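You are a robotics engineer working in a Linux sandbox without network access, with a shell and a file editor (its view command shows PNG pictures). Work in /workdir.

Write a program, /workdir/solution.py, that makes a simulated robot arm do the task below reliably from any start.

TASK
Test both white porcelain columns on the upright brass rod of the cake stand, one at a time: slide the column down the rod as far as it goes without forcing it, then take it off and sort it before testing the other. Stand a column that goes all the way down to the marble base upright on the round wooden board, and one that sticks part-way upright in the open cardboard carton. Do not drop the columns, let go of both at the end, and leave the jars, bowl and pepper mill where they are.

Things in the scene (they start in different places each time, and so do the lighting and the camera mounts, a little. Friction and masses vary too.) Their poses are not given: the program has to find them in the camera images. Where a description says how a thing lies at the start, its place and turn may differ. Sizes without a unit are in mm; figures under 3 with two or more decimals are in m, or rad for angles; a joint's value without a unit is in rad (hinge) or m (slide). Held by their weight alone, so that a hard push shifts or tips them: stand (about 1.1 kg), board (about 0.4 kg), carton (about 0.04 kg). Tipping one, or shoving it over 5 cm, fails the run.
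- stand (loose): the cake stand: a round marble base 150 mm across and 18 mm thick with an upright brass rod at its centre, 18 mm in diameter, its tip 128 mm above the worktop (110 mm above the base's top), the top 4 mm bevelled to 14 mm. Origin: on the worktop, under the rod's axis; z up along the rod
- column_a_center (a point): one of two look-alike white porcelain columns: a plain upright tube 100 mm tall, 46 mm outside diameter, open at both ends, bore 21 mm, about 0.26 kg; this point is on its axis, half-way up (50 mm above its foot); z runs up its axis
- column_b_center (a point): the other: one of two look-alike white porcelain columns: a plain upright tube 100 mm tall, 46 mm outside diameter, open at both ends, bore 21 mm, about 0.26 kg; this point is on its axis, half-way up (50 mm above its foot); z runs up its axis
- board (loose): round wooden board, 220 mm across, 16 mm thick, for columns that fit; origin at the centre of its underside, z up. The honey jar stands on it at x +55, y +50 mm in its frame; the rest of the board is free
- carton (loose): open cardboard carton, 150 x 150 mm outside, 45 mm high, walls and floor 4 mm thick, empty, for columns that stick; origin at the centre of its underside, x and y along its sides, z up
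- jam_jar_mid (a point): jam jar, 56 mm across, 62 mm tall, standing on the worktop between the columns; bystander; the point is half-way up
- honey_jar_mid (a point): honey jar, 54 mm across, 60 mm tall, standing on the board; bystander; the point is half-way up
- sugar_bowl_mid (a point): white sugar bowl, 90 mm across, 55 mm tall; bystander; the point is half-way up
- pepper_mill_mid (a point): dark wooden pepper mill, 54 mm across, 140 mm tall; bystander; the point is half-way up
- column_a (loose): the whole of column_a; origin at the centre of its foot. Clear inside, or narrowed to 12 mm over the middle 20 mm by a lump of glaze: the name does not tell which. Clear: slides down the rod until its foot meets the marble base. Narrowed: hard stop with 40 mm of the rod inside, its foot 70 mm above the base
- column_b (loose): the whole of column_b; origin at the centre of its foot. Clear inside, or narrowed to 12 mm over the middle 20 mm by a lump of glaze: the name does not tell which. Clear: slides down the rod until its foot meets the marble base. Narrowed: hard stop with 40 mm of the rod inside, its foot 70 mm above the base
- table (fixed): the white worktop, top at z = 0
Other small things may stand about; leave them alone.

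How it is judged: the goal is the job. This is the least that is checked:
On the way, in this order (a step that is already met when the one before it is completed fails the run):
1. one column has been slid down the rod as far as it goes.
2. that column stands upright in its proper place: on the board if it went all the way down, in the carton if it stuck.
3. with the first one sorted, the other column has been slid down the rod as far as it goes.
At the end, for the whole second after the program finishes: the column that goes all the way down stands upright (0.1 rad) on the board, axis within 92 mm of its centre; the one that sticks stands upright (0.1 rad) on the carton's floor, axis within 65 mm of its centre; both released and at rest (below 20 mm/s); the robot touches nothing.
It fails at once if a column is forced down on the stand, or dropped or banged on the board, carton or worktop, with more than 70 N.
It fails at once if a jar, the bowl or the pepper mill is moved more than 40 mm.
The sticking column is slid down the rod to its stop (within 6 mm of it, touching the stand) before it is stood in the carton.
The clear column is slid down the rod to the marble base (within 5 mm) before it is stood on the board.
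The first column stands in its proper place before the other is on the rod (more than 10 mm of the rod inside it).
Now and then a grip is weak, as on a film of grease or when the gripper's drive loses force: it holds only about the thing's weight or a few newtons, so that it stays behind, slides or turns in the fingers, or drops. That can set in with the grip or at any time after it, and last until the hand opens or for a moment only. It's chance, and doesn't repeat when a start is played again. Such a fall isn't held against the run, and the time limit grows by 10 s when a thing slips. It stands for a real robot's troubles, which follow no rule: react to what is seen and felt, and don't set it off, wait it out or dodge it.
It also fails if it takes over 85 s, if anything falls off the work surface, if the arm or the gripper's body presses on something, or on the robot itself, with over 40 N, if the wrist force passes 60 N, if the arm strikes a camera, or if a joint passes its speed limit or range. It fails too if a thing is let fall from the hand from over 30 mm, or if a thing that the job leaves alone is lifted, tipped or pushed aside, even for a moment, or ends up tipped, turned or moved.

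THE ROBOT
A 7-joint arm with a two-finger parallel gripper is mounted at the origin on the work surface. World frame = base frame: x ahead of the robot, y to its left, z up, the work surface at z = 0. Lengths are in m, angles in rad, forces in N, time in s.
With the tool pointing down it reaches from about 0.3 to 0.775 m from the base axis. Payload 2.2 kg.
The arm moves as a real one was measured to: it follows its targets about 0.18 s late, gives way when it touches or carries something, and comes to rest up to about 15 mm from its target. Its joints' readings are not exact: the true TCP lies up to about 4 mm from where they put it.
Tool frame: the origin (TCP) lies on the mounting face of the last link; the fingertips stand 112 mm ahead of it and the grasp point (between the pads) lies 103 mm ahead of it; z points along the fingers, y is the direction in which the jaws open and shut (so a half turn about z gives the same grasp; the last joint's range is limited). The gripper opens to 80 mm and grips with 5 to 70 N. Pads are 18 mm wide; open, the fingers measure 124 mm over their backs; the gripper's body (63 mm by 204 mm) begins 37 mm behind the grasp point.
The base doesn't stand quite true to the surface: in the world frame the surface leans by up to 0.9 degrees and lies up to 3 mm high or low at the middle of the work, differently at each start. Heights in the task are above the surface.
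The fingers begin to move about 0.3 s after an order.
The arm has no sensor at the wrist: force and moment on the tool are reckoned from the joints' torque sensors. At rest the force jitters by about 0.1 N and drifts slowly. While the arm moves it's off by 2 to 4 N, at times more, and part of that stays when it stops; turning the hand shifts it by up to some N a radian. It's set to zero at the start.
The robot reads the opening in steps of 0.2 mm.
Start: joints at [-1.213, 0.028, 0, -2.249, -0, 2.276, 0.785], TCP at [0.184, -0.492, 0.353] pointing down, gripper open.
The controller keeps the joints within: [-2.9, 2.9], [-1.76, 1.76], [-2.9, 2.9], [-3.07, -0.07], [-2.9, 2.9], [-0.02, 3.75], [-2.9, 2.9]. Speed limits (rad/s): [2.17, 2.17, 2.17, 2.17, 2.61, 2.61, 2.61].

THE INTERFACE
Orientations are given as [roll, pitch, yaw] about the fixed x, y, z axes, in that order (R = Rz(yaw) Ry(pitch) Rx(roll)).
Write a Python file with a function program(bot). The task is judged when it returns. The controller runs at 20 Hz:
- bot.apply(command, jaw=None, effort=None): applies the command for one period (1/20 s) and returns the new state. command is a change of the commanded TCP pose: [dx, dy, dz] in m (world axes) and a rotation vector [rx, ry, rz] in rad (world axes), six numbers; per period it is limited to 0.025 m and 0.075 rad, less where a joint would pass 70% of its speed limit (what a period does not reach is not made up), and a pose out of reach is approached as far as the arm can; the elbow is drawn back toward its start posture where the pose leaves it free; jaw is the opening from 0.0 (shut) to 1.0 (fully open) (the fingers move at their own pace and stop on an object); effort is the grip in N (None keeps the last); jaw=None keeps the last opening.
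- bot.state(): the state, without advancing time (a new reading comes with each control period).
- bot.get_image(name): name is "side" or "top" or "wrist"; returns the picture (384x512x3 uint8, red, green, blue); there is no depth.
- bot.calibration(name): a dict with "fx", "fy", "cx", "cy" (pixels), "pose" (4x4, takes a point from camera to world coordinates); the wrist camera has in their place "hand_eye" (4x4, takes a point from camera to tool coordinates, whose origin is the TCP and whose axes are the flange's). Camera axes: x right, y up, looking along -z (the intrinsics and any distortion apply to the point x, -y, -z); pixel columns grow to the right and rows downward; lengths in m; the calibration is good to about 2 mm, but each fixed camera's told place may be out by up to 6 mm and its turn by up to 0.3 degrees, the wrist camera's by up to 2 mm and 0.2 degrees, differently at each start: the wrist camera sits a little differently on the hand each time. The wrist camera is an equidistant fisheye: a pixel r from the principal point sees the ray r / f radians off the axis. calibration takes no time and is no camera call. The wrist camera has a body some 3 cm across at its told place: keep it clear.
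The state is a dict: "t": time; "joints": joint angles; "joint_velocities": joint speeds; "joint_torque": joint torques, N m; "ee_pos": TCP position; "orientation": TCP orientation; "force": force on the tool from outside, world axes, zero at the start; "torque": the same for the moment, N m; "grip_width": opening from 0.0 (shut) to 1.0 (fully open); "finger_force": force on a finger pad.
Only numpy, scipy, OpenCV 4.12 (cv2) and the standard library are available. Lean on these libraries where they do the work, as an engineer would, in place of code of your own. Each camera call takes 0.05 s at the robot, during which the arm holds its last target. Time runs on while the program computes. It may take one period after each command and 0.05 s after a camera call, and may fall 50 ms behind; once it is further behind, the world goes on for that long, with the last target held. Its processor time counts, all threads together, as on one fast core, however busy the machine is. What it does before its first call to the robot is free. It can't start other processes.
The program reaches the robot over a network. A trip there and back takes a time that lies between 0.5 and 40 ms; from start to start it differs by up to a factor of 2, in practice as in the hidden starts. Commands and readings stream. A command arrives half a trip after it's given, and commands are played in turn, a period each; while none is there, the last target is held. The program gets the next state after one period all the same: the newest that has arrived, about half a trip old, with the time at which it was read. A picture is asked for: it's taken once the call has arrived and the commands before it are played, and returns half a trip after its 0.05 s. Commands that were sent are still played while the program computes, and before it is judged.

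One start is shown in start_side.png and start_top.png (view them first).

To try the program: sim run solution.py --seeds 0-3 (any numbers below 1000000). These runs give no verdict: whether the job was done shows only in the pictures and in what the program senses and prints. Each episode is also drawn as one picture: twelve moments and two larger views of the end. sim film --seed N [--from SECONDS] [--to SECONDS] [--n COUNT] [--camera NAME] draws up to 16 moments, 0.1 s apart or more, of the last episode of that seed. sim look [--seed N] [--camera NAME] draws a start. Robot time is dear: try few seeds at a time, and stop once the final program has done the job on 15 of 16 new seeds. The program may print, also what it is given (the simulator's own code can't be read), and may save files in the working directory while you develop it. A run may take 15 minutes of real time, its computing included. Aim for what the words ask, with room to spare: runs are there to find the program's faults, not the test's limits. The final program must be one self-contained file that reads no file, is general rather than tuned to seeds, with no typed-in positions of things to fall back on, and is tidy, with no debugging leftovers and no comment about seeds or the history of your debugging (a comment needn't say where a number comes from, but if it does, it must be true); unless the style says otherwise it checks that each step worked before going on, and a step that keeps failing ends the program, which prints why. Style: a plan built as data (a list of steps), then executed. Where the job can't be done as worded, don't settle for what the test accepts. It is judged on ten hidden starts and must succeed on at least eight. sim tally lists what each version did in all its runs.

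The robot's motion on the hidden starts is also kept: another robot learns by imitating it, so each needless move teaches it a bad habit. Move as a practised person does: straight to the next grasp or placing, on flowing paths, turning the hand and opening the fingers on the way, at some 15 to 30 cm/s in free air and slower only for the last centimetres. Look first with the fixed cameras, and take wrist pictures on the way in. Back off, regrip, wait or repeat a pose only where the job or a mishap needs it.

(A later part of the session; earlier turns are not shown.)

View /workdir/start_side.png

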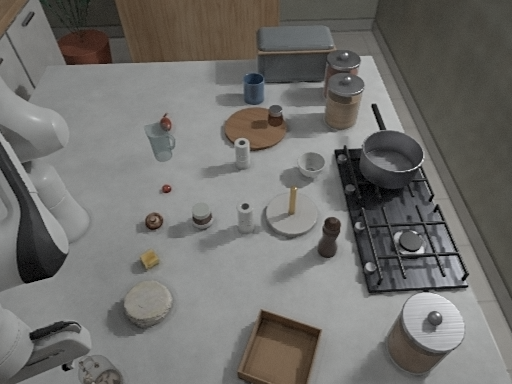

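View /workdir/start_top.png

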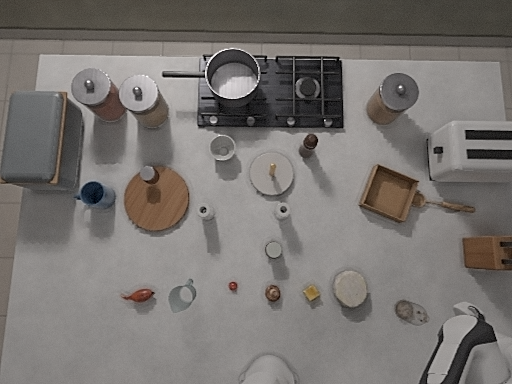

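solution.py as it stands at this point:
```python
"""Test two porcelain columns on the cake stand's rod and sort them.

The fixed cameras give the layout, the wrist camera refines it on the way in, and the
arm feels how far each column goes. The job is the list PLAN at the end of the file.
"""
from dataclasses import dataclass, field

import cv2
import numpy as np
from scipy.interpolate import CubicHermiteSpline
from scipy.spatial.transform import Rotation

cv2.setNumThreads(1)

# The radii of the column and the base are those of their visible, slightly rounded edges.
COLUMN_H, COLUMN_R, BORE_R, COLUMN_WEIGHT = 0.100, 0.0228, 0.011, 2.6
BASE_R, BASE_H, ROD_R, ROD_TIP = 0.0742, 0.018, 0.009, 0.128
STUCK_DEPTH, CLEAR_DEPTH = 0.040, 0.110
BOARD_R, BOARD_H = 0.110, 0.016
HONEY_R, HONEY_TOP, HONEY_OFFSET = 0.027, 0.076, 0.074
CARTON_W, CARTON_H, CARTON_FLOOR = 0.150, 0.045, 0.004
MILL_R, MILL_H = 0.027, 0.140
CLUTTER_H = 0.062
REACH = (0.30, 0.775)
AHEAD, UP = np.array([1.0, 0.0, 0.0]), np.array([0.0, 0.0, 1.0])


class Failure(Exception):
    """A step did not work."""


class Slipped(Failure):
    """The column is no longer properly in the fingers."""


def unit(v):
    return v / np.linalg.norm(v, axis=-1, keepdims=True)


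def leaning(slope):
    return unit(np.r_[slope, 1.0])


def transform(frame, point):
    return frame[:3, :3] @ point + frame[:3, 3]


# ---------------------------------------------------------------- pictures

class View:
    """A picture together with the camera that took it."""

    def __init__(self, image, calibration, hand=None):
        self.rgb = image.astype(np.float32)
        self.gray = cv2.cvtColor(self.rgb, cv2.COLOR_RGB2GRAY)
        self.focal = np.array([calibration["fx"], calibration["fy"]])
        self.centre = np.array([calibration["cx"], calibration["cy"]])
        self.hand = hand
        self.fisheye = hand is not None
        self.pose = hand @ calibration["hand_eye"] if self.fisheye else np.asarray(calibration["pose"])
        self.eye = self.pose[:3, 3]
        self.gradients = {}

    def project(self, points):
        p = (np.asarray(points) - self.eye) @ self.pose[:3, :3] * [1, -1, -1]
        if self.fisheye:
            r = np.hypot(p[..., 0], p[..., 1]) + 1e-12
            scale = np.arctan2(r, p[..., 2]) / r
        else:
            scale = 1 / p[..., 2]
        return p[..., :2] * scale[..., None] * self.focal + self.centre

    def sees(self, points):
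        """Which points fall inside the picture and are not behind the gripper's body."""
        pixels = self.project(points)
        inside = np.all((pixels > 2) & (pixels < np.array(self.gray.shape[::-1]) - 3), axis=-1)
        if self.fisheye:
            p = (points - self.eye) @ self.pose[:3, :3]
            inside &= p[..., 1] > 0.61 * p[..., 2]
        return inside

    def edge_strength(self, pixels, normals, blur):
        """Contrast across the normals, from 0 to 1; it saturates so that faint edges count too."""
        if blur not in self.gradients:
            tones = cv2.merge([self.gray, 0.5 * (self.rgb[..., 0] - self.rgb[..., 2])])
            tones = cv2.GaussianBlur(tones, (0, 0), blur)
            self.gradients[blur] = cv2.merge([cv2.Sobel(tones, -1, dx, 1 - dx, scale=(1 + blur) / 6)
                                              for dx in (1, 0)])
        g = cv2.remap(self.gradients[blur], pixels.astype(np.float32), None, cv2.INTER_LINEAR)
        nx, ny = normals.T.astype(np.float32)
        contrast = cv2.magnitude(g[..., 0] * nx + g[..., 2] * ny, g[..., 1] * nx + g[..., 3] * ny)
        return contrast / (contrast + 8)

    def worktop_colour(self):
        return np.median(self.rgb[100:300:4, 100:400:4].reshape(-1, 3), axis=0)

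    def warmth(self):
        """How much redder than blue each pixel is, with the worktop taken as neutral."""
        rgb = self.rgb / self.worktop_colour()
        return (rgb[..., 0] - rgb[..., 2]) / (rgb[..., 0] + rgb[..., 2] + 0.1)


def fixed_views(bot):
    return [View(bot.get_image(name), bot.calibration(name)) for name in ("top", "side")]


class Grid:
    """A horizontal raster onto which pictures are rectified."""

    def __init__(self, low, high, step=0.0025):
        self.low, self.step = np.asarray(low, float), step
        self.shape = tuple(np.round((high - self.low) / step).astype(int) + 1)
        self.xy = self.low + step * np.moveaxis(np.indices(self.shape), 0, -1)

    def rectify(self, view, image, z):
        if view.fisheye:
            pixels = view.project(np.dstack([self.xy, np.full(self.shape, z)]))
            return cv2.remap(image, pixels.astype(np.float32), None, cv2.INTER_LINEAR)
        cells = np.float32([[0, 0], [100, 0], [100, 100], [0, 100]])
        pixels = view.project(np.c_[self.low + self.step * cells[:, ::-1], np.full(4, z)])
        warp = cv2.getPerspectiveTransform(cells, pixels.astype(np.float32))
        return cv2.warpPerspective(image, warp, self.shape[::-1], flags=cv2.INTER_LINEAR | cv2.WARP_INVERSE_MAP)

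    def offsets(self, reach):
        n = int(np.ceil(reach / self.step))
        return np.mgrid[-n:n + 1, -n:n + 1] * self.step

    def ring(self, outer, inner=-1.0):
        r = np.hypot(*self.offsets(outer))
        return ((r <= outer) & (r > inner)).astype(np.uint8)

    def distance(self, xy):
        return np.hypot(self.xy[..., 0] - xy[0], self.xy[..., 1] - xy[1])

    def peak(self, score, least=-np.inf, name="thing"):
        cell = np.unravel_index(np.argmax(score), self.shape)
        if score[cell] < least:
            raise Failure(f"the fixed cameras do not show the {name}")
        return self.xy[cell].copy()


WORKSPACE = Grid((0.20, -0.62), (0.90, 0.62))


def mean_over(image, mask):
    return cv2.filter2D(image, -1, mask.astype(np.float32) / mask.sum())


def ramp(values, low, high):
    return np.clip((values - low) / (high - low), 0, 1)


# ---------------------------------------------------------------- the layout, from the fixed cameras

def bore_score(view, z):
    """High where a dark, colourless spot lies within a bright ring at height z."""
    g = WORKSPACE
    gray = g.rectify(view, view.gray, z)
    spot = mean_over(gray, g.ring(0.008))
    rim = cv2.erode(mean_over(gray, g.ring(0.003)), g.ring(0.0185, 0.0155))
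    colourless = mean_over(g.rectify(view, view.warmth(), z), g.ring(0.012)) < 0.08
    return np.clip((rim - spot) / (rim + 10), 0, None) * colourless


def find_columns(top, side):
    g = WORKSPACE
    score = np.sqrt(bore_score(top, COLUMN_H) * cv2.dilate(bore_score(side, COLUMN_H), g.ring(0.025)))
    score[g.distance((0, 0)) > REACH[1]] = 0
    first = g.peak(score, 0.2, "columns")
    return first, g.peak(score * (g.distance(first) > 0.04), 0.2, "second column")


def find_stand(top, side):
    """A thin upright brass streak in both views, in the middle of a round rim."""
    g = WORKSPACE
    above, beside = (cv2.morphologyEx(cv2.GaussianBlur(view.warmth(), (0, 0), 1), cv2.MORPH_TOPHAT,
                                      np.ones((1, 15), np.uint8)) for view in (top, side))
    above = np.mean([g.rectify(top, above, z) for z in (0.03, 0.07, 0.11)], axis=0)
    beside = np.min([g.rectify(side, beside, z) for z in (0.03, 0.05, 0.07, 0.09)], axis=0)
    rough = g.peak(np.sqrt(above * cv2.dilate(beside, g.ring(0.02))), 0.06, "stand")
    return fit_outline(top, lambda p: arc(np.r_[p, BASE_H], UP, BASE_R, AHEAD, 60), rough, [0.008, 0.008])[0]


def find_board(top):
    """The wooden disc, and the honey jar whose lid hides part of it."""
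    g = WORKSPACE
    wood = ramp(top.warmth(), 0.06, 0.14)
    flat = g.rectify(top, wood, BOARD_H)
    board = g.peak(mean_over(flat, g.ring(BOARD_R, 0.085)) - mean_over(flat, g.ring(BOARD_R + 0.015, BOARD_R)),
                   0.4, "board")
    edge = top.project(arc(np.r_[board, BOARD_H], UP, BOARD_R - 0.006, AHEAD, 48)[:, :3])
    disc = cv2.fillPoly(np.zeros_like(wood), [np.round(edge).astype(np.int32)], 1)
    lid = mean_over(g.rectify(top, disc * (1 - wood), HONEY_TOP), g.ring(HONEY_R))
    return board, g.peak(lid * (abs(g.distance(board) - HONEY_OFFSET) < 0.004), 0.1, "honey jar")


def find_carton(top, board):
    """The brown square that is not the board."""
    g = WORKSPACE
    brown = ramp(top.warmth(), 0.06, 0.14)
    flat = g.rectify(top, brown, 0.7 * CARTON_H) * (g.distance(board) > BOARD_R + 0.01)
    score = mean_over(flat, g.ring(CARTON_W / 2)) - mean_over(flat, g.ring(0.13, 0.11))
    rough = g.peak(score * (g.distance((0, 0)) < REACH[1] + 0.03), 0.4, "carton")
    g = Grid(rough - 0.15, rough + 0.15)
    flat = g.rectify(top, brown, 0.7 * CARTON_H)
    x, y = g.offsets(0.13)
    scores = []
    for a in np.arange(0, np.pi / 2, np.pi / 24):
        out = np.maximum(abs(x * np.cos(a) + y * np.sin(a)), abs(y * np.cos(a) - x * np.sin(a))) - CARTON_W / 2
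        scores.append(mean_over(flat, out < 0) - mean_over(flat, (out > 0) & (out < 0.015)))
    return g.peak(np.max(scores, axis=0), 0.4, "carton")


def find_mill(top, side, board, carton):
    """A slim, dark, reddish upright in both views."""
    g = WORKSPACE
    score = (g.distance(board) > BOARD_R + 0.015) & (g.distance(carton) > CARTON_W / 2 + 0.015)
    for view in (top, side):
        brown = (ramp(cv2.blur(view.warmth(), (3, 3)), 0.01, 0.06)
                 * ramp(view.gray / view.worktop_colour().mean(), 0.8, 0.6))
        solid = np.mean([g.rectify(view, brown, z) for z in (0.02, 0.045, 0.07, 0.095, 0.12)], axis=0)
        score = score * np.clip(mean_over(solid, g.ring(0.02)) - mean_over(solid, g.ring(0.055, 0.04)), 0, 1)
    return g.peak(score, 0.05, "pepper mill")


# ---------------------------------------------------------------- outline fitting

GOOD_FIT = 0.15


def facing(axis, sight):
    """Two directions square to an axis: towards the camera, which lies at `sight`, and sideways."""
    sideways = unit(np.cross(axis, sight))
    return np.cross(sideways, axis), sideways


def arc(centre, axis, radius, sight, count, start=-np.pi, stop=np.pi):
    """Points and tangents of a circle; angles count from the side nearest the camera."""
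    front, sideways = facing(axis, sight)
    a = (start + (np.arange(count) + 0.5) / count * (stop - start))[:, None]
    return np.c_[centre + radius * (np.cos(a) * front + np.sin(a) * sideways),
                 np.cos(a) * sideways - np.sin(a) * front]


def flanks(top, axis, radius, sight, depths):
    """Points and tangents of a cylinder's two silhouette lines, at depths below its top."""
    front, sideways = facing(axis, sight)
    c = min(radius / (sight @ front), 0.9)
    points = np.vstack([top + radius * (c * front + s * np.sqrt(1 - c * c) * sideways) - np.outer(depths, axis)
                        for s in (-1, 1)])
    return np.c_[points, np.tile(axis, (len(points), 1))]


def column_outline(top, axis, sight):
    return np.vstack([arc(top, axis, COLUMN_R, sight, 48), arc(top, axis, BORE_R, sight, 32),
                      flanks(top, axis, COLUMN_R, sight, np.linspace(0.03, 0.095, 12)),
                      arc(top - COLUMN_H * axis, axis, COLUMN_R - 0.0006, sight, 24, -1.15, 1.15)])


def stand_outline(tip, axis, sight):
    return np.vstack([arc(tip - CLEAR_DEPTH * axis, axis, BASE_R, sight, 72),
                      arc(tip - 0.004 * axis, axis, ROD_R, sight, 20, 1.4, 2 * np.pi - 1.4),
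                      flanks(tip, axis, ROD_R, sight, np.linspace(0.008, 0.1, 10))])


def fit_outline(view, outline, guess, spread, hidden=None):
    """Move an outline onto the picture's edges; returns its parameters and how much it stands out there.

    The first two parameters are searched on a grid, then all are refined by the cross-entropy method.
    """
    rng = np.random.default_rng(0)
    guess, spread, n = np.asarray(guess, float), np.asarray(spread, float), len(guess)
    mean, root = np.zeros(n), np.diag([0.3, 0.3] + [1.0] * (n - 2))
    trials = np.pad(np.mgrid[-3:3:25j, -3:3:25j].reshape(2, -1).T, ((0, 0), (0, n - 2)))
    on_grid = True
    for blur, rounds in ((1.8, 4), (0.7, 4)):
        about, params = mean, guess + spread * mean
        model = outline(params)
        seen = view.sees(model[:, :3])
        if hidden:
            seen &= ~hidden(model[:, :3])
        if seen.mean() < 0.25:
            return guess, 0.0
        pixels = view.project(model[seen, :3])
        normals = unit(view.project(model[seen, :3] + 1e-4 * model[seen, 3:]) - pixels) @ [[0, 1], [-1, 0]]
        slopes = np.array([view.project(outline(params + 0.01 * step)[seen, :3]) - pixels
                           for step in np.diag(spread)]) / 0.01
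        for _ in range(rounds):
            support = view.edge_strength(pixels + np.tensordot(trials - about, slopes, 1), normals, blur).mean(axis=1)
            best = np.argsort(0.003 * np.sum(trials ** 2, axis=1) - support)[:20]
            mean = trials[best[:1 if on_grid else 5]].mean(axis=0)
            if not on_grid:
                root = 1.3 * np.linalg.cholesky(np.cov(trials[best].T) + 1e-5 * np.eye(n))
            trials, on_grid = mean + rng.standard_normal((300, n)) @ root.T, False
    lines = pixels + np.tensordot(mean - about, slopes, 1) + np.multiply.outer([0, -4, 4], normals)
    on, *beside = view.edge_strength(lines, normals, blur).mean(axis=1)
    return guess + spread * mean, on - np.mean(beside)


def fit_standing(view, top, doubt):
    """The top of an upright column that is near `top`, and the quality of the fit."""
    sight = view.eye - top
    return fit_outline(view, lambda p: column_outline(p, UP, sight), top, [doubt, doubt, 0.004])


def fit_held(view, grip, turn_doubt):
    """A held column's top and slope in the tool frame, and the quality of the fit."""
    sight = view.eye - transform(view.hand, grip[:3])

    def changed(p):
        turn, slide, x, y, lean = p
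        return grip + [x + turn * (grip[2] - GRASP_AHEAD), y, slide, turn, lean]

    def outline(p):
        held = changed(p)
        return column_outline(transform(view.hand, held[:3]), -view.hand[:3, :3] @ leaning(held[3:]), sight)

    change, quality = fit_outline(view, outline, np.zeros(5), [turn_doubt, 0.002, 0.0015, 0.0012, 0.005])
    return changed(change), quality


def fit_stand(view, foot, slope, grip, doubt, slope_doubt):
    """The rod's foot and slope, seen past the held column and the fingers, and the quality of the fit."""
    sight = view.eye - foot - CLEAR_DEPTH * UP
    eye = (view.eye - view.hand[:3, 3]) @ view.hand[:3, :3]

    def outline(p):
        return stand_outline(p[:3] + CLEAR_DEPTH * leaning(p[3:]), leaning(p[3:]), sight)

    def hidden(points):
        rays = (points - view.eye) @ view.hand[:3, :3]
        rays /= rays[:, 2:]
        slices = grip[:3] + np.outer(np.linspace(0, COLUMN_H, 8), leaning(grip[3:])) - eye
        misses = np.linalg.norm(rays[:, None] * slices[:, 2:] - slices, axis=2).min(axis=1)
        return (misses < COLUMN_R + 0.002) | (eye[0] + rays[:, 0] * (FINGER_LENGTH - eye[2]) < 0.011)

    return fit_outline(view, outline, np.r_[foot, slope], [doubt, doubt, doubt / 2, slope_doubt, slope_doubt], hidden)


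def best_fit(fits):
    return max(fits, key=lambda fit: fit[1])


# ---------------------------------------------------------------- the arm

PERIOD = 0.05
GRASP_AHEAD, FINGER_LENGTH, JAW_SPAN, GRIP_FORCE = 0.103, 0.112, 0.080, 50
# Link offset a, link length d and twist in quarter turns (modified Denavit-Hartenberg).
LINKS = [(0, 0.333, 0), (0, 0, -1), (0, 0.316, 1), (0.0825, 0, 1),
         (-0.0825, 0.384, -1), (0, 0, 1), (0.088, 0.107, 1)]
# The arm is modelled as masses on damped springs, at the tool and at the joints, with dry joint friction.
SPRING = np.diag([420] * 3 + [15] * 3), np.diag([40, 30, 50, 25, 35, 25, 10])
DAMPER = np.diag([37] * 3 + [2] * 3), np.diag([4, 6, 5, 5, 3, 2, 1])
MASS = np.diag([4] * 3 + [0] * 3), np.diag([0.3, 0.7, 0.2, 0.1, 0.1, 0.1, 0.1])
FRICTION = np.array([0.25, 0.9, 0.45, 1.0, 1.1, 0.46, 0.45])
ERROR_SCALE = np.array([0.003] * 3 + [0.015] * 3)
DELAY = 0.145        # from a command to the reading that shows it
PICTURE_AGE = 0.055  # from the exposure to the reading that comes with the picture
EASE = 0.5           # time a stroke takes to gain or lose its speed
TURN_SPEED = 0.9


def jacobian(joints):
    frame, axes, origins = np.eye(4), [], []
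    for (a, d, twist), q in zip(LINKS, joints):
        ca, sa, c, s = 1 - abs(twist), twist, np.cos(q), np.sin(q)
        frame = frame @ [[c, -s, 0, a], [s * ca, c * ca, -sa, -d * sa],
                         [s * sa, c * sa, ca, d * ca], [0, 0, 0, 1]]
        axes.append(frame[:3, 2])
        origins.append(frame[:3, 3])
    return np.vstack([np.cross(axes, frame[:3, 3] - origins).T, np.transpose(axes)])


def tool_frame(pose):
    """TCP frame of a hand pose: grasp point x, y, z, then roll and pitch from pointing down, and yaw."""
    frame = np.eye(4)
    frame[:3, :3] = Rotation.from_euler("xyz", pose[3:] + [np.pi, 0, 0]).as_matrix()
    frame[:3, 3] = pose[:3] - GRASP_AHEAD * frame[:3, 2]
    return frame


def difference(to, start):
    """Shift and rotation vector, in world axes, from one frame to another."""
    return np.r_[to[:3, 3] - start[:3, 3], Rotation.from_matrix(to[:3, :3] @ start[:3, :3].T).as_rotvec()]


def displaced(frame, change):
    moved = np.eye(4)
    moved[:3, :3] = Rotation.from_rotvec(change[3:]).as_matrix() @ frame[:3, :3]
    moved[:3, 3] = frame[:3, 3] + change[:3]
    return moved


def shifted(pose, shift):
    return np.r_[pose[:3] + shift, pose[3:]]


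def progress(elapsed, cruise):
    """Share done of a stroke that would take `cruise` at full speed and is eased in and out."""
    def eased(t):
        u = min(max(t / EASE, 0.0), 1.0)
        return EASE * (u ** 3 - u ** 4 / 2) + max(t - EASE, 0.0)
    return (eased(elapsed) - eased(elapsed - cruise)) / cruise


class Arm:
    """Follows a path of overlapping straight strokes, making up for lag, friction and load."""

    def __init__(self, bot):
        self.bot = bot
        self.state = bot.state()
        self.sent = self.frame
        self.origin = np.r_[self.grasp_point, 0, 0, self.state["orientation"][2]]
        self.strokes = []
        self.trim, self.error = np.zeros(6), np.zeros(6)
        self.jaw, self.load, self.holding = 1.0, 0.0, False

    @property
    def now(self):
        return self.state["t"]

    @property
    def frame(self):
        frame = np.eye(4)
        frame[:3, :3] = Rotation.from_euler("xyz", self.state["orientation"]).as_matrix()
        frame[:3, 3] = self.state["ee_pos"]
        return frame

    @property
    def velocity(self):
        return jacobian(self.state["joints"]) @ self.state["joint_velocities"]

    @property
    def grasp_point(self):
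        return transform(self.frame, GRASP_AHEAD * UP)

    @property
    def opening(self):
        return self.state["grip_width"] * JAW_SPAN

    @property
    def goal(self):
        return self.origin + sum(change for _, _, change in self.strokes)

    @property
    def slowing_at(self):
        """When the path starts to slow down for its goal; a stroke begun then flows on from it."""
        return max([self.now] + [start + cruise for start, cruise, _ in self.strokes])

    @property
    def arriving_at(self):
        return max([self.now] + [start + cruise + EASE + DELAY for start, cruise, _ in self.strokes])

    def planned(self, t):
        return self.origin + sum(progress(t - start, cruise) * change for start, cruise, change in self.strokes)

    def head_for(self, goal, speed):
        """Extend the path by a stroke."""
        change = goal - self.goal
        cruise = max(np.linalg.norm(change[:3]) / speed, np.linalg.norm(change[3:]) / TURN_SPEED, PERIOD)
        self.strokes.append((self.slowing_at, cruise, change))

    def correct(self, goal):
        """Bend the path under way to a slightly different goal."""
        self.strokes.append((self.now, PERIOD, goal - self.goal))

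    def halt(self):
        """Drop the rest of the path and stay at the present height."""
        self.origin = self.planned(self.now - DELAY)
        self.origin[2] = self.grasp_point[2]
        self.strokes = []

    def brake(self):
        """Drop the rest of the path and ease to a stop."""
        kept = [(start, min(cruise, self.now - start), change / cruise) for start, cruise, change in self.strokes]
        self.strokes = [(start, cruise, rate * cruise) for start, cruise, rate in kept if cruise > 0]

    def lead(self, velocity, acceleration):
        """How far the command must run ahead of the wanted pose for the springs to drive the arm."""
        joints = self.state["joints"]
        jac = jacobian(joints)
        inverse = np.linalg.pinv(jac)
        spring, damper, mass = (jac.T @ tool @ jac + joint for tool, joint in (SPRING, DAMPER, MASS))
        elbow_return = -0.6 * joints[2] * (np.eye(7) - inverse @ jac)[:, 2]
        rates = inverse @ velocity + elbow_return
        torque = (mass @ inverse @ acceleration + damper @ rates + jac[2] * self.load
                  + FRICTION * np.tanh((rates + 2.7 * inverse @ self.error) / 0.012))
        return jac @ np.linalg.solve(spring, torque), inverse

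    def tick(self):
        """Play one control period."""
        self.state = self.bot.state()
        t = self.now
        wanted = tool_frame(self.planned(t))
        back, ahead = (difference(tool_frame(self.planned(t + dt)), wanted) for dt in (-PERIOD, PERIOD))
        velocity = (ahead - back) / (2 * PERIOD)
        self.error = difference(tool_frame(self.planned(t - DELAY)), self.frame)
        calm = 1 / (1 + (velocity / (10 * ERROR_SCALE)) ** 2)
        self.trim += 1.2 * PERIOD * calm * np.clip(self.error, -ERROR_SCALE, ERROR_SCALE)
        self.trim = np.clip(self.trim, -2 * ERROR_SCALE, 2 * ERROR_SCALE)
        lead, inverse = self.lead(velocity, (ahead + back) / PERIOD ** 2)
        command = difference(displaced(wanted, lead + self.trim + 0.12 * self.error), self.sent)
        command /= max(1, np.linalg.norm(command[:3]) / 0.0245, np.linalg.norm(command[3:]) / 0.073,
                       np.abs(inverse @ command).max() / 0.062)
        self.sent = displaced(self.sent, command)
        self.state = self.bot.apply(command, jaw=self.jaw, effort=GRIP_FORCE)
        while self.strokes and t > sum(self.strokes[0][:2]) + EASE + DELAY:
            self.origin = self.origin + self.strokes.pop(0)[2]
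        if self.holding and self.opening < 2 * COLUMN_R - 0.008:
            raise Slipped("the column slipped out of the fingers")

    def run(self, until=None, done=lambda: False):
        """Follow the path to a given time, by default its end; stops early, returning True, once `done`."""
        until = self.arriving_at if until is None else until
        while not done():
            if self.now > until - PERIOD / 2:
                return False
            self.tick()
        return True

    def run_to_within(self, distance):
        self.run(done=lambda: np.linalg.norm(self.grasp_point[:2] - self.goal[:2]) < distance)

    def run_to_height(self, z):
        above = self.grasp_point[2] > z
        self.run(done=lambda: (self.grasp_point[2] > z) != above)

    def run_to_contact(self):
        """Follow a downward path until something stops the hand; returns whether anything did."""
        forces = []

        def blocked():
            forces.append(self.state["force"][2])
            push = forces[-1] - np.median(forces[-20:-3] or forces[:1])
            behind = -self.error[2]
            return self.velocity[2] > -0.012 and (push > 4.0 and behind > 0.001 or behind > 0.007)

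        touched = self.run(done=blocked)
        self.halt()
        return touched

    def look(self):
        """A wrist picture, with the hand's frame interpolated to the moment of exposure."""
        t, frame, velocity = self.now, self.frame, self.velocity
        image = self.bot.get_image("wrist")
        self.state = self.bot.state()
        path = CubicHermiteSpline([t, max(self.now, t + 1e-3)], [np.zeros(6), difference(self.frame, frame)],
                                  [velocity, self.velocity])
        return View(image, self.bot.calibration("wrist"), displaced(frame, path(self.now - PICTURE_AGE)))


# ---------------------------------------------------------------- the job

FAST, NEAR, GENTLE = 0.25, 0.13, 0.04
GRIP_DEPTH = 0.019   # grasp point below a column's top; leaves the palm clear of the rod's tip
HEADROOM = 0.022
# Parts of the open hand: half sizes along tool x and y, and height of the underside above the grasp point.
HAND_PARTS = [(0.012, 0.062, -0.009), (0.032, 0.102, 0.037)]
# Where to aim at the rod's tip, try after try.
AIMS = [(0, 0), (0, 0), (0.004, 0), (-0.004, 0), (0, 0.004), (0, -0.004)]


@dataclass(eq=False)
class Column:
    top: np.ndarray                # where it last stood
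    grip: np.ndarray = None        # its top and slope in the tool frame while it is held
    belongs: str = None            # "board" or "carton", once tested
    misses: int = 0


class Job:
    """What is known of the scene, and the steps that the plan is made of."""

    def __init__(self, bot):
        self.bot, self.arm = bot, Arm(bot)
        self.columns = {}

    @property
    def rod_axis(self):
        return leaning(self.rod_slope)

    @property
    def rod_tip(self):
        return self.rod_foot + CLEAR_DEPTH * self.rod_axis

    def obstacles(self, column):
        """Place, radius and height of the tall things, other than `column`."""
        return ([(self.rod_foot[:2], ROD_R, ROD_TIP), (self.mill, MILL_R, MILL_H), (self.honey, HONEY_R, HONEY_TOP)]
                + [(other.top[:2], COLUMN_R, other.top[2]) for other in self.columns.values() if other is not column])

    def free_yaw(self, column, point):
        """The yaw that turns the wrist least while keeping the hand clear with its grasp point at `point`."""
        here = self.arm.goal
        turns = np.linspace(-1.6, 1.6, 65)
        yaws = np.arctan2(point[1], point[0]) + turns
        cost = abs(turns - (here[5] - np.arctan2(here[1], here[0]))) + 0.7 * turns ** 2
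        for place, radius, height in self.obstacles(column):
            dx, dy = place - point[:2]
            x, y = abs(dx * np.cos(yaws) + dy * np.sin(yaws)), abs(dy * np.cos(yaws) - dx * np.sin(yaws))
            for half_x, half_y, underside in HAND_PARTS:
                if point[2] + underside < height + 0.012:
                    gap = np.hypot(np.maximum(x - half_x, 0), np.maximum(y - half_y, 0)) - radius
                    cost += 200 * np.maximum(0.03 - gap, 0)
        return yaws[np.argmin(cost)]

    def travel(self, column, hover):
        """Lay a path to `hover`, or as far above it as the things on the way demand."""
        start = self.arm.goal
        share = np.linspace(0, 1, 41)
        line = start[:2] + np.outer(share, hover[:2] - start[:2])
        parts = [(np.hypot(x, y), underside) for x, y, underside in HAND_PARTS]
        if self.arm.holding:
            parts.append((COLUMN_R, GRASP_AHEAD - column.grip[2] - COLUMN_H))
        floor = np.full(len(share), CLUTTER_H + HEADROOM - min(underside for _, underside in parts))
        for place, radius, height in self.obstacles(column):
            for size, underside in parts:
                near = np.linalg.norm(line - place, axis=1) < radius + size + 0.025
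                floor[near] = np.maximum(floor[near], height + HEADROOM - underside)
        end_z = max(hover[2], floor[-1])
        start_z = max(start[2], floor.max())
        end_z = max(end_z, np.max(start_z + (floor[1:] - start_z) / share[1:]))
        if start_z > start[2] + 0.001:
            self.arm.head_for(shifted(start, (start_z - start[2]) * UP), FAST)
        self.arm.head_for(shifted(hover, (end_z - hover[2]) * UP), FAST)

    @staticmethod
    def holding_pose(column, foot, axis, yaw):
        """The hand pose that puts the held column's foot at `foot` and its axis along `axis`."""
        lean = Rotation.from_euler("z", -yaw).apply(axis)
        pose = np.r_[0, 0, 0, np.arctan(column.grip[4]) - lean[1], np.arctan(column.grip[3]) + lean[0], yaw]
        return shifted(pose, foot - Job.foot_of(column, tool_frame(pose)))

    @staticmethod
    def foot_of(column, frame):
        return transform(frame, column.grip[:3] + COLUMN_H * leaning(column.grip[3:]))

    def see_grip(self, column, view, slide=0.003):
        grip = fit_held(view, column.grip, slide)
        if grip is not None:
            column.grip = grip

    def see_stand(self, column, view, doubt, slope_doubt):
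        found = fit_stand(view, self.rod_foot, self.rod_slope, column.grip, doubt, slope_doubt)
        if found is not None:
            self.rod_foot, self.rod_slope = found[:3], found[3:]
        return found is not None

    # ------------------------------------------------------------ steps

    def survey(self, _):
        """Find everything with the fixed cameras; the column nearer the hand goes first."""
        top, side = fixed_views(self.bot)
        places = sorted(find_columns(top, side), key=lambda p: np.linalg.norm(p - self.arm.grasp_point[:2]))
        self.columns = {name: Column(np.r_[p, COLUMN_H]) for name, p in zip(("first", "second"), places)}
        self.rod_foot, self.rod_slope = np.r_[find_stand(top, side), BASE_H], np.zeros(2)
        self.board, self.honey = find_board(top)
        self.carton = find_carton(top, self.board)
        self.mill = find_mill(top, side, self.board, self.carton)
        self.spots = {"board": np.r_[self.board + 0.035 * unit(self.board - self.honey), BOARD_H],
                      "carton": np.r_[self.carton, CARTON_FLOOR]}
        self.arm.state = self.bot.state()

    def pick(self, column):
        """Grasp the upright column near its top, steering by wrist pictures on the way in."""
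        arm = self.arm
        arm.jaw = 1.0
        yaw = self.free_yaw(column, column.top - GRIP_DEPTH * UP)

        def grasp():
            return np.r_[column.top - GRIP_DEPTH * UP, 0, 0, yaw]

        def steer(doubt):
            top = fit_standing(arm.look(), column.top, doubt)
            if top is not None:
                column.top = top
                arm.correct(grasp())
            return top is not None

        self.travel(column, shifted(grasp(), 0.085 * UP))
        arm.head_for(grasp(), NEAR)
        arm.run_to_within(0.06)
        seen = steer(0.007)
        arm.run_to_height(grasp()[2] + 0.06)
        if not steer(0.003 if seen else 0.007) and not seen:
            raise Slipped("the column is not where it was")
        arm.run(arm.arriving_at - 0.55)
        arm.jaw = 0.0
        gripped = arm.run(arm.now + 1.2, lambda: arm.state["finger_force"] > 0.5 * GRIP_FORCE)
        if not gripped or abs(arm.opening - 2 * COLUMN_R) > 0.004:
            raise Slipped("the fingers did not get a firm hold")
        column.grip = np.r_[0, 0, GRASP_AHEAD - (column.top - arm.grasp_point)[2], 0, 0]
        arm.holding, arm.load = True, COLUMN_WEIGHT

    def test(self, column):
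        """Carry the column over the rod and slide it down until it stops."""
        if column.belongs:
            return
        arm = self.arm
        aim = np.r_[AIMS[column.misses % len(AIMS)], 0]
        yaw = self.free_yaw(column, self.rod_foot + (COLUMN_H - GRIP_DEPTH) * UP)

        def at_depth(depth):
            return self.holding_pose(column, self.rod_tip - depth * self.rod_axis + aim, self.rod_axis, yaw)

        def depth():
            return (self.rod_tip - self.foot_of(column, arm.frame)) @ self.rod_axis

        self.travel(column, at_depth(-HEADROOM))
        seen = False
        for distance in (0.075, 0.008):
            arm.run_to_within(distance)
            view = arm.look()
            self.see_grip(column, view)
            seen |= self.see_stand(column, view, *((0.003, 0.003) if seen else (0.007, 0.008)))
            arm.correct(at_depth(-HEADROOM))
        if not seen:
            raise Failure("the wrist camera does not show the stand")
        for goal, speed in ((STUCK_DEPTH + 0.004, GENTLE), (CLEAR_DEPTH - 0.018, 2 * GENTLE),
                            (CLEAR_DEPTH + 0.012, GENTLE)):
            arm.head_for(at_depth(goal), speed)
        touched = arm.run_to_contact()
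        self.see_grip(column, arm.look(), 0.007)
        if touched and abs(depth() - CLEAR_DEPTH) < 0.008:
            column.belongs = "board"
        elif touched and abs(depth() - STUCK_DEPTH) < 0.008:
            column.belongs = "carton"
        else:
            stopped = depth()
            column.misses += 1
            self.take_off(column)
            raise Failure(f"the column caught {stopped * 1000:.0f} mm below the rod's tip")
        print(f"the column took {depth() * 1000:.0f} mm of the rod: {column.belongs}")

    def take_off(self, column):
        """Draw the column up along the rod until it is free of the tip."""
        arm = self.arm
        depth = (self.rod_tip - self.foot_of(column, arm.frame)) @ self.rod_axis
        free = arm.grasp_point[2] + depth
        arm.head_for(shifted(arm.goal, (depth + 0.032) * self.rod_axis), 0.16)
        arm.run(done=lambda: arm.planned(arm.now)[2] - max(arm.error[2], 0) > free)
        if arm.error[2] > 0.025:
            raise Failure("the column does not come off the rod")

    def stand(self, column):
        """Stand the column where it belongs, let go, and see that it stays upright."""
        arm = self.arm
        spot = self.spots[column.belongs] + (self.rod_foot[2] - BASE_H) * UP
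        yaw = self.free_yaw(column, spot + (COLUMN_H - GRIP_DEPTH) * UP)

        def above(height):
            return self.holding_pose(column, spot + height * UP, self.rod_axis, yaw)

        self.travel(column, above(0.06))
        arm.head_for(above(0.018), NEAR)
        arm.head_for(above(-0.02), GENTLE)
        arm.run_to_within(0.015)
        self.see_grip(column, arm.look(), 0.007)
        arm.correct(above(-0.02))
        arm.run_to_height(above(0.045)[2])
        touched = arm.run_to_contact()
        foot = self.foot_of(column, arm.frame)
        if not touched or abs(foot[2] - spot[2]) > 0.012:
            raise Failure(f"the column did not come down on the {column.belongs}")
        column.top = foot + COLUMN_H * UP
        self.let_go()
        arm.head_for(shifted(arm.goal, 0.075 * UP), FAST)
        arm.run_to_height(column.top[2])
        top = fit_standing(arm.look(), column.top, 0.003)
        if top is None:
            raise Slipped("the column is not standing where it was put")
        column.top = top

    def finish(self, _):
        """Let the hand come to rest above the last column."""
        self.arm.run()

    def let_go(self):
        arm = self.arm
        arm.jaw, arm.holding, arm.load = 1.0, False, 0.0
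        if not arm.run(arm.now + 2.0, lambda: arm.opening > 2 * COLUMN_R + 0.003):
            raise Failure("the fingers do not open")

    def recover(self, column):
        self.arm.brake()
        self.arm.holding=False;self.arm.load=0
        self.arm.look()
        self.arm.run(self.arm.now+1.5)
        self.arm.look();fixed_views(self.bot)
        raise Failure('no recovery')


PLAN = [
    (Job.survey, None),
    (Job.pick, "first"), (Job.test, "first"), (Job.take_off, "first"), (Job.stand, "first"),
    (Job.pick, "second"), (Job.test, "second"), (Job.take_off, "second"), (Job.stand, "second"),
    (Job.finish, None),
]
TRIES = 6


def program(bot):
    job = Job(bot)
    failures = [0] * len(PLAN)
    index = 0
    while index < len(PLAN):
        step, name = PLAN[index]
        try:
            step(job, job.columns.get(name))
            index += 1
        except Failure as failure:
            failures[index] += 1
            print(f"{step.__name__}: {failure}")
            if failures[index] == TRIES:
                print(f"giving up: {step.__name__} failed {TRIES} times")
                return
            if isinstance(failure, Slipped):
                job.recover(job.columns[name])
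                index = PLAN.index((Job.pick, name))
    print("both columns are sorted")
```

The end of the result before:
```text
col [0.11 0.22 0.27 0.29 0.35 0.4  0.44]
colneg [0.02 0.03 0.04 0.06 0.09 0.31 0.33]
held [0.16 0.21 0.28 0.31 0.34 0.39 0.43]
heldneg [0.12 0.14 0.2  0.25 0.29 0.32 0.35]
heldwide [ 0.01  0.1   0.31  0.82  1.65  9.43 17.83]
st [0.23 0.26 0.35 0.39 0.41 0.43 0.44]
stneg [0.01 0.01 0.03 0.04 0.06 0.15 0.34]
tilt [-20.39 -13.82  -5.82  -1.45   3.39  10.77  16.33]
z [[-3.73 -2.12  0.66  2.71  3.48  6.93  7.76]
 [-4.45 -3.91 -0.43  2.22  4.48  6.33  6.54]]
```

```bash
cd /workdir; cat > q2.py <<'E'
from solution import *
import pickle
np.set_printoptions(precision=1,suppress=True,linewidth=200)
k=0
for s in (0,1,2,3,4,5,6,7,9,12,13,15):
    d=pickle.load(open(f'old/r{s}.pkl','rb'))
    for i,n,gs,p,sc,px,h in d['fits'][1:]:
        v=View(d['pics'][i][2],d['cal']['wrist'],h)
        if n=='fit_standing':
            f,q=fit_standing(v,gs,.007)
            if q<.22 or np.abs(f-p).max()>.002: print('col',s,i,(f-p)*1e3,(gs-p)*1e3,'%.2f %.2f'%(q,fit_standing(v,p,.002)[1]))
        if n=='fit_held':
            k+=1
            if k%3: continue
            g0=np.r_[0,0,p[1],0,0]
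            print(s,i,' | '.join('%5.1f %4.0f %.2f'%(1e3*(f[2]-p[1]),1e3*f[3],q) for f,q in (fit_held(v,g0+[0,0,z,0,0],.012) for z in(0,-.016,-.008,.008,.016,.024))))
E
OMP_NUM_THREADS=1 python3 q2.py
```

```text
0 6  -0.0   -5 0.24 | -15.5   -0 0.26 | -10.2   12 0.24 |   0.8   -2 0.23 |  15.4   -9 0.08 |  22.2  -26 0.10
col 0 9 [-3.2 -2.5 -3.8] [ 6.1  2.  -2.2] 0.30 0.28
0 12   0.0   -7 0.32 | -21.4   15 0.19 | -12.4   -9 0.16 |   1.3   -2 0.30 |  15.5  -26 0.11 |  22.2  -22 0.09
col 1 2 [-0.2  0.1 -0.7] [-1.9  6.6  6.2] 0.21 0.26
1 4  -2.1   -7 0.32 | -12.6   22 0.33 |  -2.7  -10 0.32 |  -0.4   -1 0.29 |  12.1  -35 0.12 |  20.4   -6 0.08
1 7   1.6  -11 0.32 | -12.1    4 0.30 |  -8.5   23 0.35 |   2.4   -8 0.31 |   4.6    4 0.25 |  19.0  -27 0.08
1 13   1.8  -33 0.27 | -13.8    5 0.25 |  -8.3   14 0.23 |   4.2  -11 0.17 |   7.7  -12 0.14 |  19.4   -7 0.07
2 5   0.5   -5 0.33 | -20.7    2 0.19 |  -9.0   32 0.25 |   1.5   -2 0.33 |  17.9  -27 0.11 |  21.4  -23 0.09
col 2 9 [-1.4  0.2 -2.2] [5.9 1.3 0.5] 0.25 0.24
col 2 10 [-1.9 -0.7 -2.6] [ 1.  -0.9  2.7] 0.38 0.38
2 11   0.3   -3 0.33 | -21.5    3 0.19 | -11.4   19 0.17 |   1.8    4 0.30 |  15.9  -21 0.14 |  23.5  -18 0.11
2 14   2.4    2 0.37 | -14.9   38 0.29 |  -9.4   34 0.32 |   3.5    5 0.34 |  10.3  -13 0.19 |  20.8  -18 0.12
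3 6   0.4   -9 0.20 | -12.4   11 0.20 |  -5.8   -0 0.16 |   1.1    1 0.19 |  17.0  -14 0.12 |  20.9   -1 0.08
col 3 10 [-1.6 -0.4 -2.5] [3.5 4.1 4.4] 0.35 0.33
3 12   0.4    2 0.30 | -15.8   -2 0.15 | -13.6   -3 0.14 |   1.3    7 0.29 |  12.7  -15 0.10 |  19.7  -15 0.07
col 4 2 [ 1.1 -0.6  1. ] [1.9 5.1 0.1] 0.22 0.25
col 4 3 [-2.  -0.4 -2.6] [-2.1 -1.3 -1.5] 0.27 0.25
4 4  -0.4  -19 0.30 | -13.5    8 0.22 |  -1.3  -22 0.28 |   0.6  -13 0.27 |  13.5  -26 0.11 |  26.9   -4 0.08
4 7   0.6   -6 0.35 | -13.1   11 0.28 |  -0.6  -11 0.34 |   1.8   -9 0.25 |  15.5  -38 0.12 |  17.8  -37 0.15
col 4 9 [-0.4  0.1 -0.9] [0.5 5.9 1.8] 0.21 0.22
col 4 10 [-4.5 -2.  -6.2] [-1.5 -2.1 -1.6] 0.29 0.28
4 13   1.0  -27 0.22 | -12.2  -14 0.23 | -11.4   -9 0.21 |   2.4  -24 0.20 |  15.4  -29 0.12 |  24.0  -36 0.10
5 5   0.4  -16 0.37 | -21.2   -8 0.20 |  -8.3   30 0.32 |   2.1   -8 0.34 |  16.0  -25 0.11 |  18.0  -20 0.15
5 11  -0.3   -3 0.31 | -13.9    1 0.18 | -12.4   10 0.15 |   3.3   11 0.25 |  13.7  -20 0.13 |  22.4  -28 0.10
5 14   1.6    4 0.36 | -19.9   21 0.17 |  -9.8   38 0.31 |   2.5    6 0.32 |  14.2  -26 0.17 |  19.7  -22 0.14
6 6   1.1  -21 0.22 | -20.4   -4 0.10 |  -9.0   31 0.20 |   1.4  -19 0.21 |  13.6  -16 0.11 |  23.1   -7 0.06
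6 12   0.6  -22 0.23 | -21.5  -19 0.08 |  -8.7   27 0.13 |   5.1    3 0.16 |  12.8  -22 0.13 |  24.6  -36 0.09
7 4  -0.7    2 0.31 | -21.3   10 0.13 | -11.5   24 0.08 |   0.6   10 0.29 |  13.0  -23 0.13 |  21.4  -25 0.12
7 7   1.8    5 0.30 | -19.9  -21 0.03 |  -8.6   29 0.29 |   2.5   10 0.27 |  16.0  -32 0.13 |  23.3  -26 0.11
col 7 9 [-1.4 -1.2 -2.3] [ 0.4 -2.9 -0.4] 0.28 0.24
7 13   0.0   -7 0.29 | -20.7   -8 0.12 |  -0.4   -9 0.28 |   1.1   -1 0.28 |  14.5  -30 0.10 |  21.8  -30 0.13
col 9 3 [-3.5  0.3 -4.7] [-1.7 -0.7 -0.5] 0.26 0.20
9 5   0.1  -15 0.39 | -10.8   23 0.33 |  -0.1  -17 0.39 |   1.2  -11 0.38 |  13.3  -32 0.14 |  21.8   10 0.08
col 9 9 [-3.8 -4.7 -6.5] [6.2 4.4 1.2] 0.34 0.26
col 9 10 [-3.6 -2.4 -5.1] [ 0.7 -0.   2. ] 0.29 0.24
9 11  -0.6  -20 0.35 | -11.6   15 0.29 |  -1.0  -22 0.34 |   1.3  -11 0.30 |  11.1   -2 0.10 |  22.1    0 0.11
9 14   1.2   -7 0.35 | -10.9   14 0.32 | -11.7   16 0.28 |   1.5   -5 0.35 |  12.4  -44 0.15 |  22.0  -28 0.08
12 6   0.4  -19 0.31 | -12.3    5 0.25 |  -9.3   11 0.27 |   2.1   -9 0.26 |  11.6  -31 0.10 |  19.6    1 0.10
col 12 10 [-0.7 -1.6 -2.2] [-0.1  2.4  0.4] 0.33 0.32
12 12   0.0   -9 0.32 | -11.2   28 0.29 |  -0.6   -2 0.30 |   1.6   -2 0.29 |  12.1  -32 0.15 |  21.4    4 0.09
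col 13 2 [-3.9  0.5 -7.4] [ 9.7  9.8 -2.1] 0.23 0.23
col 13 3 [-4.5 -0.8 -5.8] [-0.5 -2.   1.7] 0.28 0.24
13 4   0.5  -15 0.36 | -11.0   19 0.27 |  -0.0  -17 0.35 |   0.7  -14 0.36 |  14.7  -28 0.11 |  21.1  -16 0.09
13 7   0.7  -16 0.43 | -10.7   15 0.30 |   0.2  -19 0.42 |   1.9  -27 0.32 |  10.9  -38 0.18 |  19.5  -38 0.12
col 13 10 [-1.5 -1.3 -2.2] [1.1 0.3 1.2] 0.29 0.29
13 13   0.2  -21 0.35 | -10.7   15 0.29 |   0.0  -22 0.34 |   2.6   -5 0.28 |  14.7  -15 0.07 |  19.3   -8 0.08
col 15 2 [ -4.5   3.1 -10.5] [-1.   4.4 -0.1] 0.11 0.07
col 15 3 [-2.9  0.1 -4. ] [1.5 3.5 6.6] 0.26 0.27
15 5  -0.3  -11 0.32 | -11.7   21 0.25 | -10.6   28 0.23 |   0.8   -6 0.30 |  16.4    6 0.10 |  21.5  -22 0.11
col 15 9 [0.2 0.2 0.2] [3.1 4.  2. ] 0.18 0.18
col 15 10 [-2.1 -1.7 -2.8] [ 0.1 -0.4  3.1] 0.25 0.25
15 11  -2.4   -5 0.30 | -16.8   -3 0.11 | -11.6    7 0.08 |   3.0   13 0.13 |  17.5  -28 0.09 |  19.0  -26 0.10
15 14   0.2   -8 0.36 | -21.3   11 0.22 | -11.3   22 0.30 |   2.1    2 0.33 |  16.2  -36 0.11 |  22.6  -30 0.07
```

```bash
cd /workdir; python3 - <<'E'
s=open('solution.py').read()
def rep(a,b):
    global s
    assert s.count(a)==1,(a,s.count(a)); s=s.replace(a,b)
rep("on - np.mean(beside)","(on - np.mean(beside)) * seen.mean()")
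rep("""    return fit_outline(view, lambda p: column_outline(p, UP, sight), top, [doubt, doubt, 0.004])
""","""    axes = np.array([[1, 0, 0], [0, 1, 0], sight / sight[2]])
    change, quality = fit_outline(view, lambda p: column_outline(top + p @ axes, UP, sight),
                                  np.zeros(3), [doubt, doubt, 0.004])
    return top + change @ axes, quality
""")
rep("COLUMN_R - 0.0006","FOOT_R")
rep("COLUMN_H, COLUMN_R, BORE_R, COLUMN_WEIGHT = 0.100, 0.0228, 0.011, 2.6","COLUMN_H, COLUMN_R, FOOT_R, BORE_R, COLUMN_WEIGHT = 0.100, 0.0228, 0.0222, 0.011, 2.6")
open('solution.py','w').write(s)
E
cat > q3.py <<'E'
import solution as S
from solution import *
import pickle
np.set_printoptions(precision=2,suppress=True,linewidth=200)
D=[pickle.load(open(f'old/r{s}.pkl','rb')) for s in (0,1,2,3,4,5,6,7,9,12,13,15)]
for S.COLUMN_R,S.FOOT_R,S.BORE_R in((.0227,.0227,.0107),(.0228,.0222,.011),(.0227,.0222,.0108),(.0226,.0222,.011),(.0225,.022,.0108)):
  E=[];T=[];W=[];Q=[]
  for d in D:
    F=d['fits'];H=[f for f in F if f[1]=='fit_held'];St=[f for f in F if f[1]=='fit_standing'];V=lambda f:View(d['pics'][f[0]][2],d['cal']['wrist'],f[6])
    for k,h in((0,0),(3,4)):
        a,q=fit_standing(V(St[k]),St[k][2],.007);b,q2=fit_standing(V(St[k+1]),a,.003);Q+=[q,q2]
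        tg=[l for l in d['log'] if l['t']>d['pics'][St[k][0]][1] and l['finger_force']>20][0];R=Rotation.from_euler('xyz',tg['orientation']).inv()
        g0=np.r_[0,0,R.apply(b-tg['ee_pos'])[2],0,0];g=fit_held(V(H[h]),g0,.012)[0];g=fit_held(V(H[h+1]),g,.012)[0]
        E.append(np.r_[R.apply(a-tg['ee_pos'])-g[:3],R.apply(b-tg['ee_pos'])-g[:3],g[3]+R.apply(leaning(d['job']['rod_slope']))[0]]*1e3)
        for f in H[h:h+4]:
            v=V(f);f0,q0=fit_held(v,g,.012);o=[fit_held(v,g+[0,0,z,0,0],.05) for z in(-.018,-.012,-.006,.006,.012,.018)]
            W.append([q0,max([q for x,q in o if abs(x[2]-f0[2])>.004])-q0])
  print(S.COLUMN_R,S.FOOT_R,S.BORE_R,'\n',np.mean(E,0),'\n',np.std(E,0),'\n',np.abs(E).max(0),'colq',np.sort(Q)[:3],'heldq',np.sort(W,0)[:3,0],'wrong margin',np.sort(W,0)[-4:,1])
E
OMP_NUM_THREADS=1 python3 q3.py
```

```text
0.0227 0.0227 0.0107 
 [-1.4   2.05  0.8  -1.69  1.82  1.22 -9.01] 
 [2.15 1.52 3.48 1.51 0.98 2.36 6.36] 
 [ 4.55  4.91  8.16  4.43  4.26  6.32 22.25] colq [0.08 0.2  0.2 ] heldq [0.15 0.16 0.16] wrong margin [-0.03 -0.03 -0.03 -0.02]
0.0228 0.0222 0.011 
 [-1.91  2.19  1.93 -2.58  2.03  2.54 -1.95] 
 [1.63 1.27 2.65 1.27 0.99 2.13 5.02] 
 [ 3.96  4.72  6.55  4.62  4.14  5.7  11.75] colq [0.11 0.18 0.21] heldq [0.16 0.16 0.17] wrong margin [-0.04 -0.04 -0.03 -0.03]
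0.0227 0.0222 0.0108 
 [-1.86  2.13  1.57 -2.24  1.93  1.81 -3.14] 
 [1.81 1.3  3.19 1.48 0.98 2.33 5.74] 
 [ 4.68  4.67  8.07  4.7   4.11  5.68 17.47] colq [0.11 0.19 0.2 ] heldq [0.16 0.16 0.17] wrong margin [-0.04 -0.03 -0.03 -0.03]
0.0226 0.0222 0.011 
 [-2.22  2.18  2.19 -2.49  1.97  2.22 -5.38] 
 [1.9  1.35 3.29 1.51 1.   2.41 5.35] 
 [ 4.98  4.7   9.1   4.7   4.25  5.76 14.81] colq [0.1  0.19 0.21] heldq [0.16 0.17 0.17] wrong margin [-0.04 -0.04 -0.03 -0.03]
0.0225 0.022 0.0108 
 [-2.19  2.24  1.59 -2.28  1.89  1.63 -5.54] 
 [1.98 1.35 3.3  1.55 1.   2.44 6.05] 
 [ 5.24  4.47  8.91  4.77  4.18  5.45 15.69] colq [0.11 0.19 0.21] heldq [0.15 0.16 0.17] wrong margin [-0.04 -0.04 -0.03 -0.03]
```

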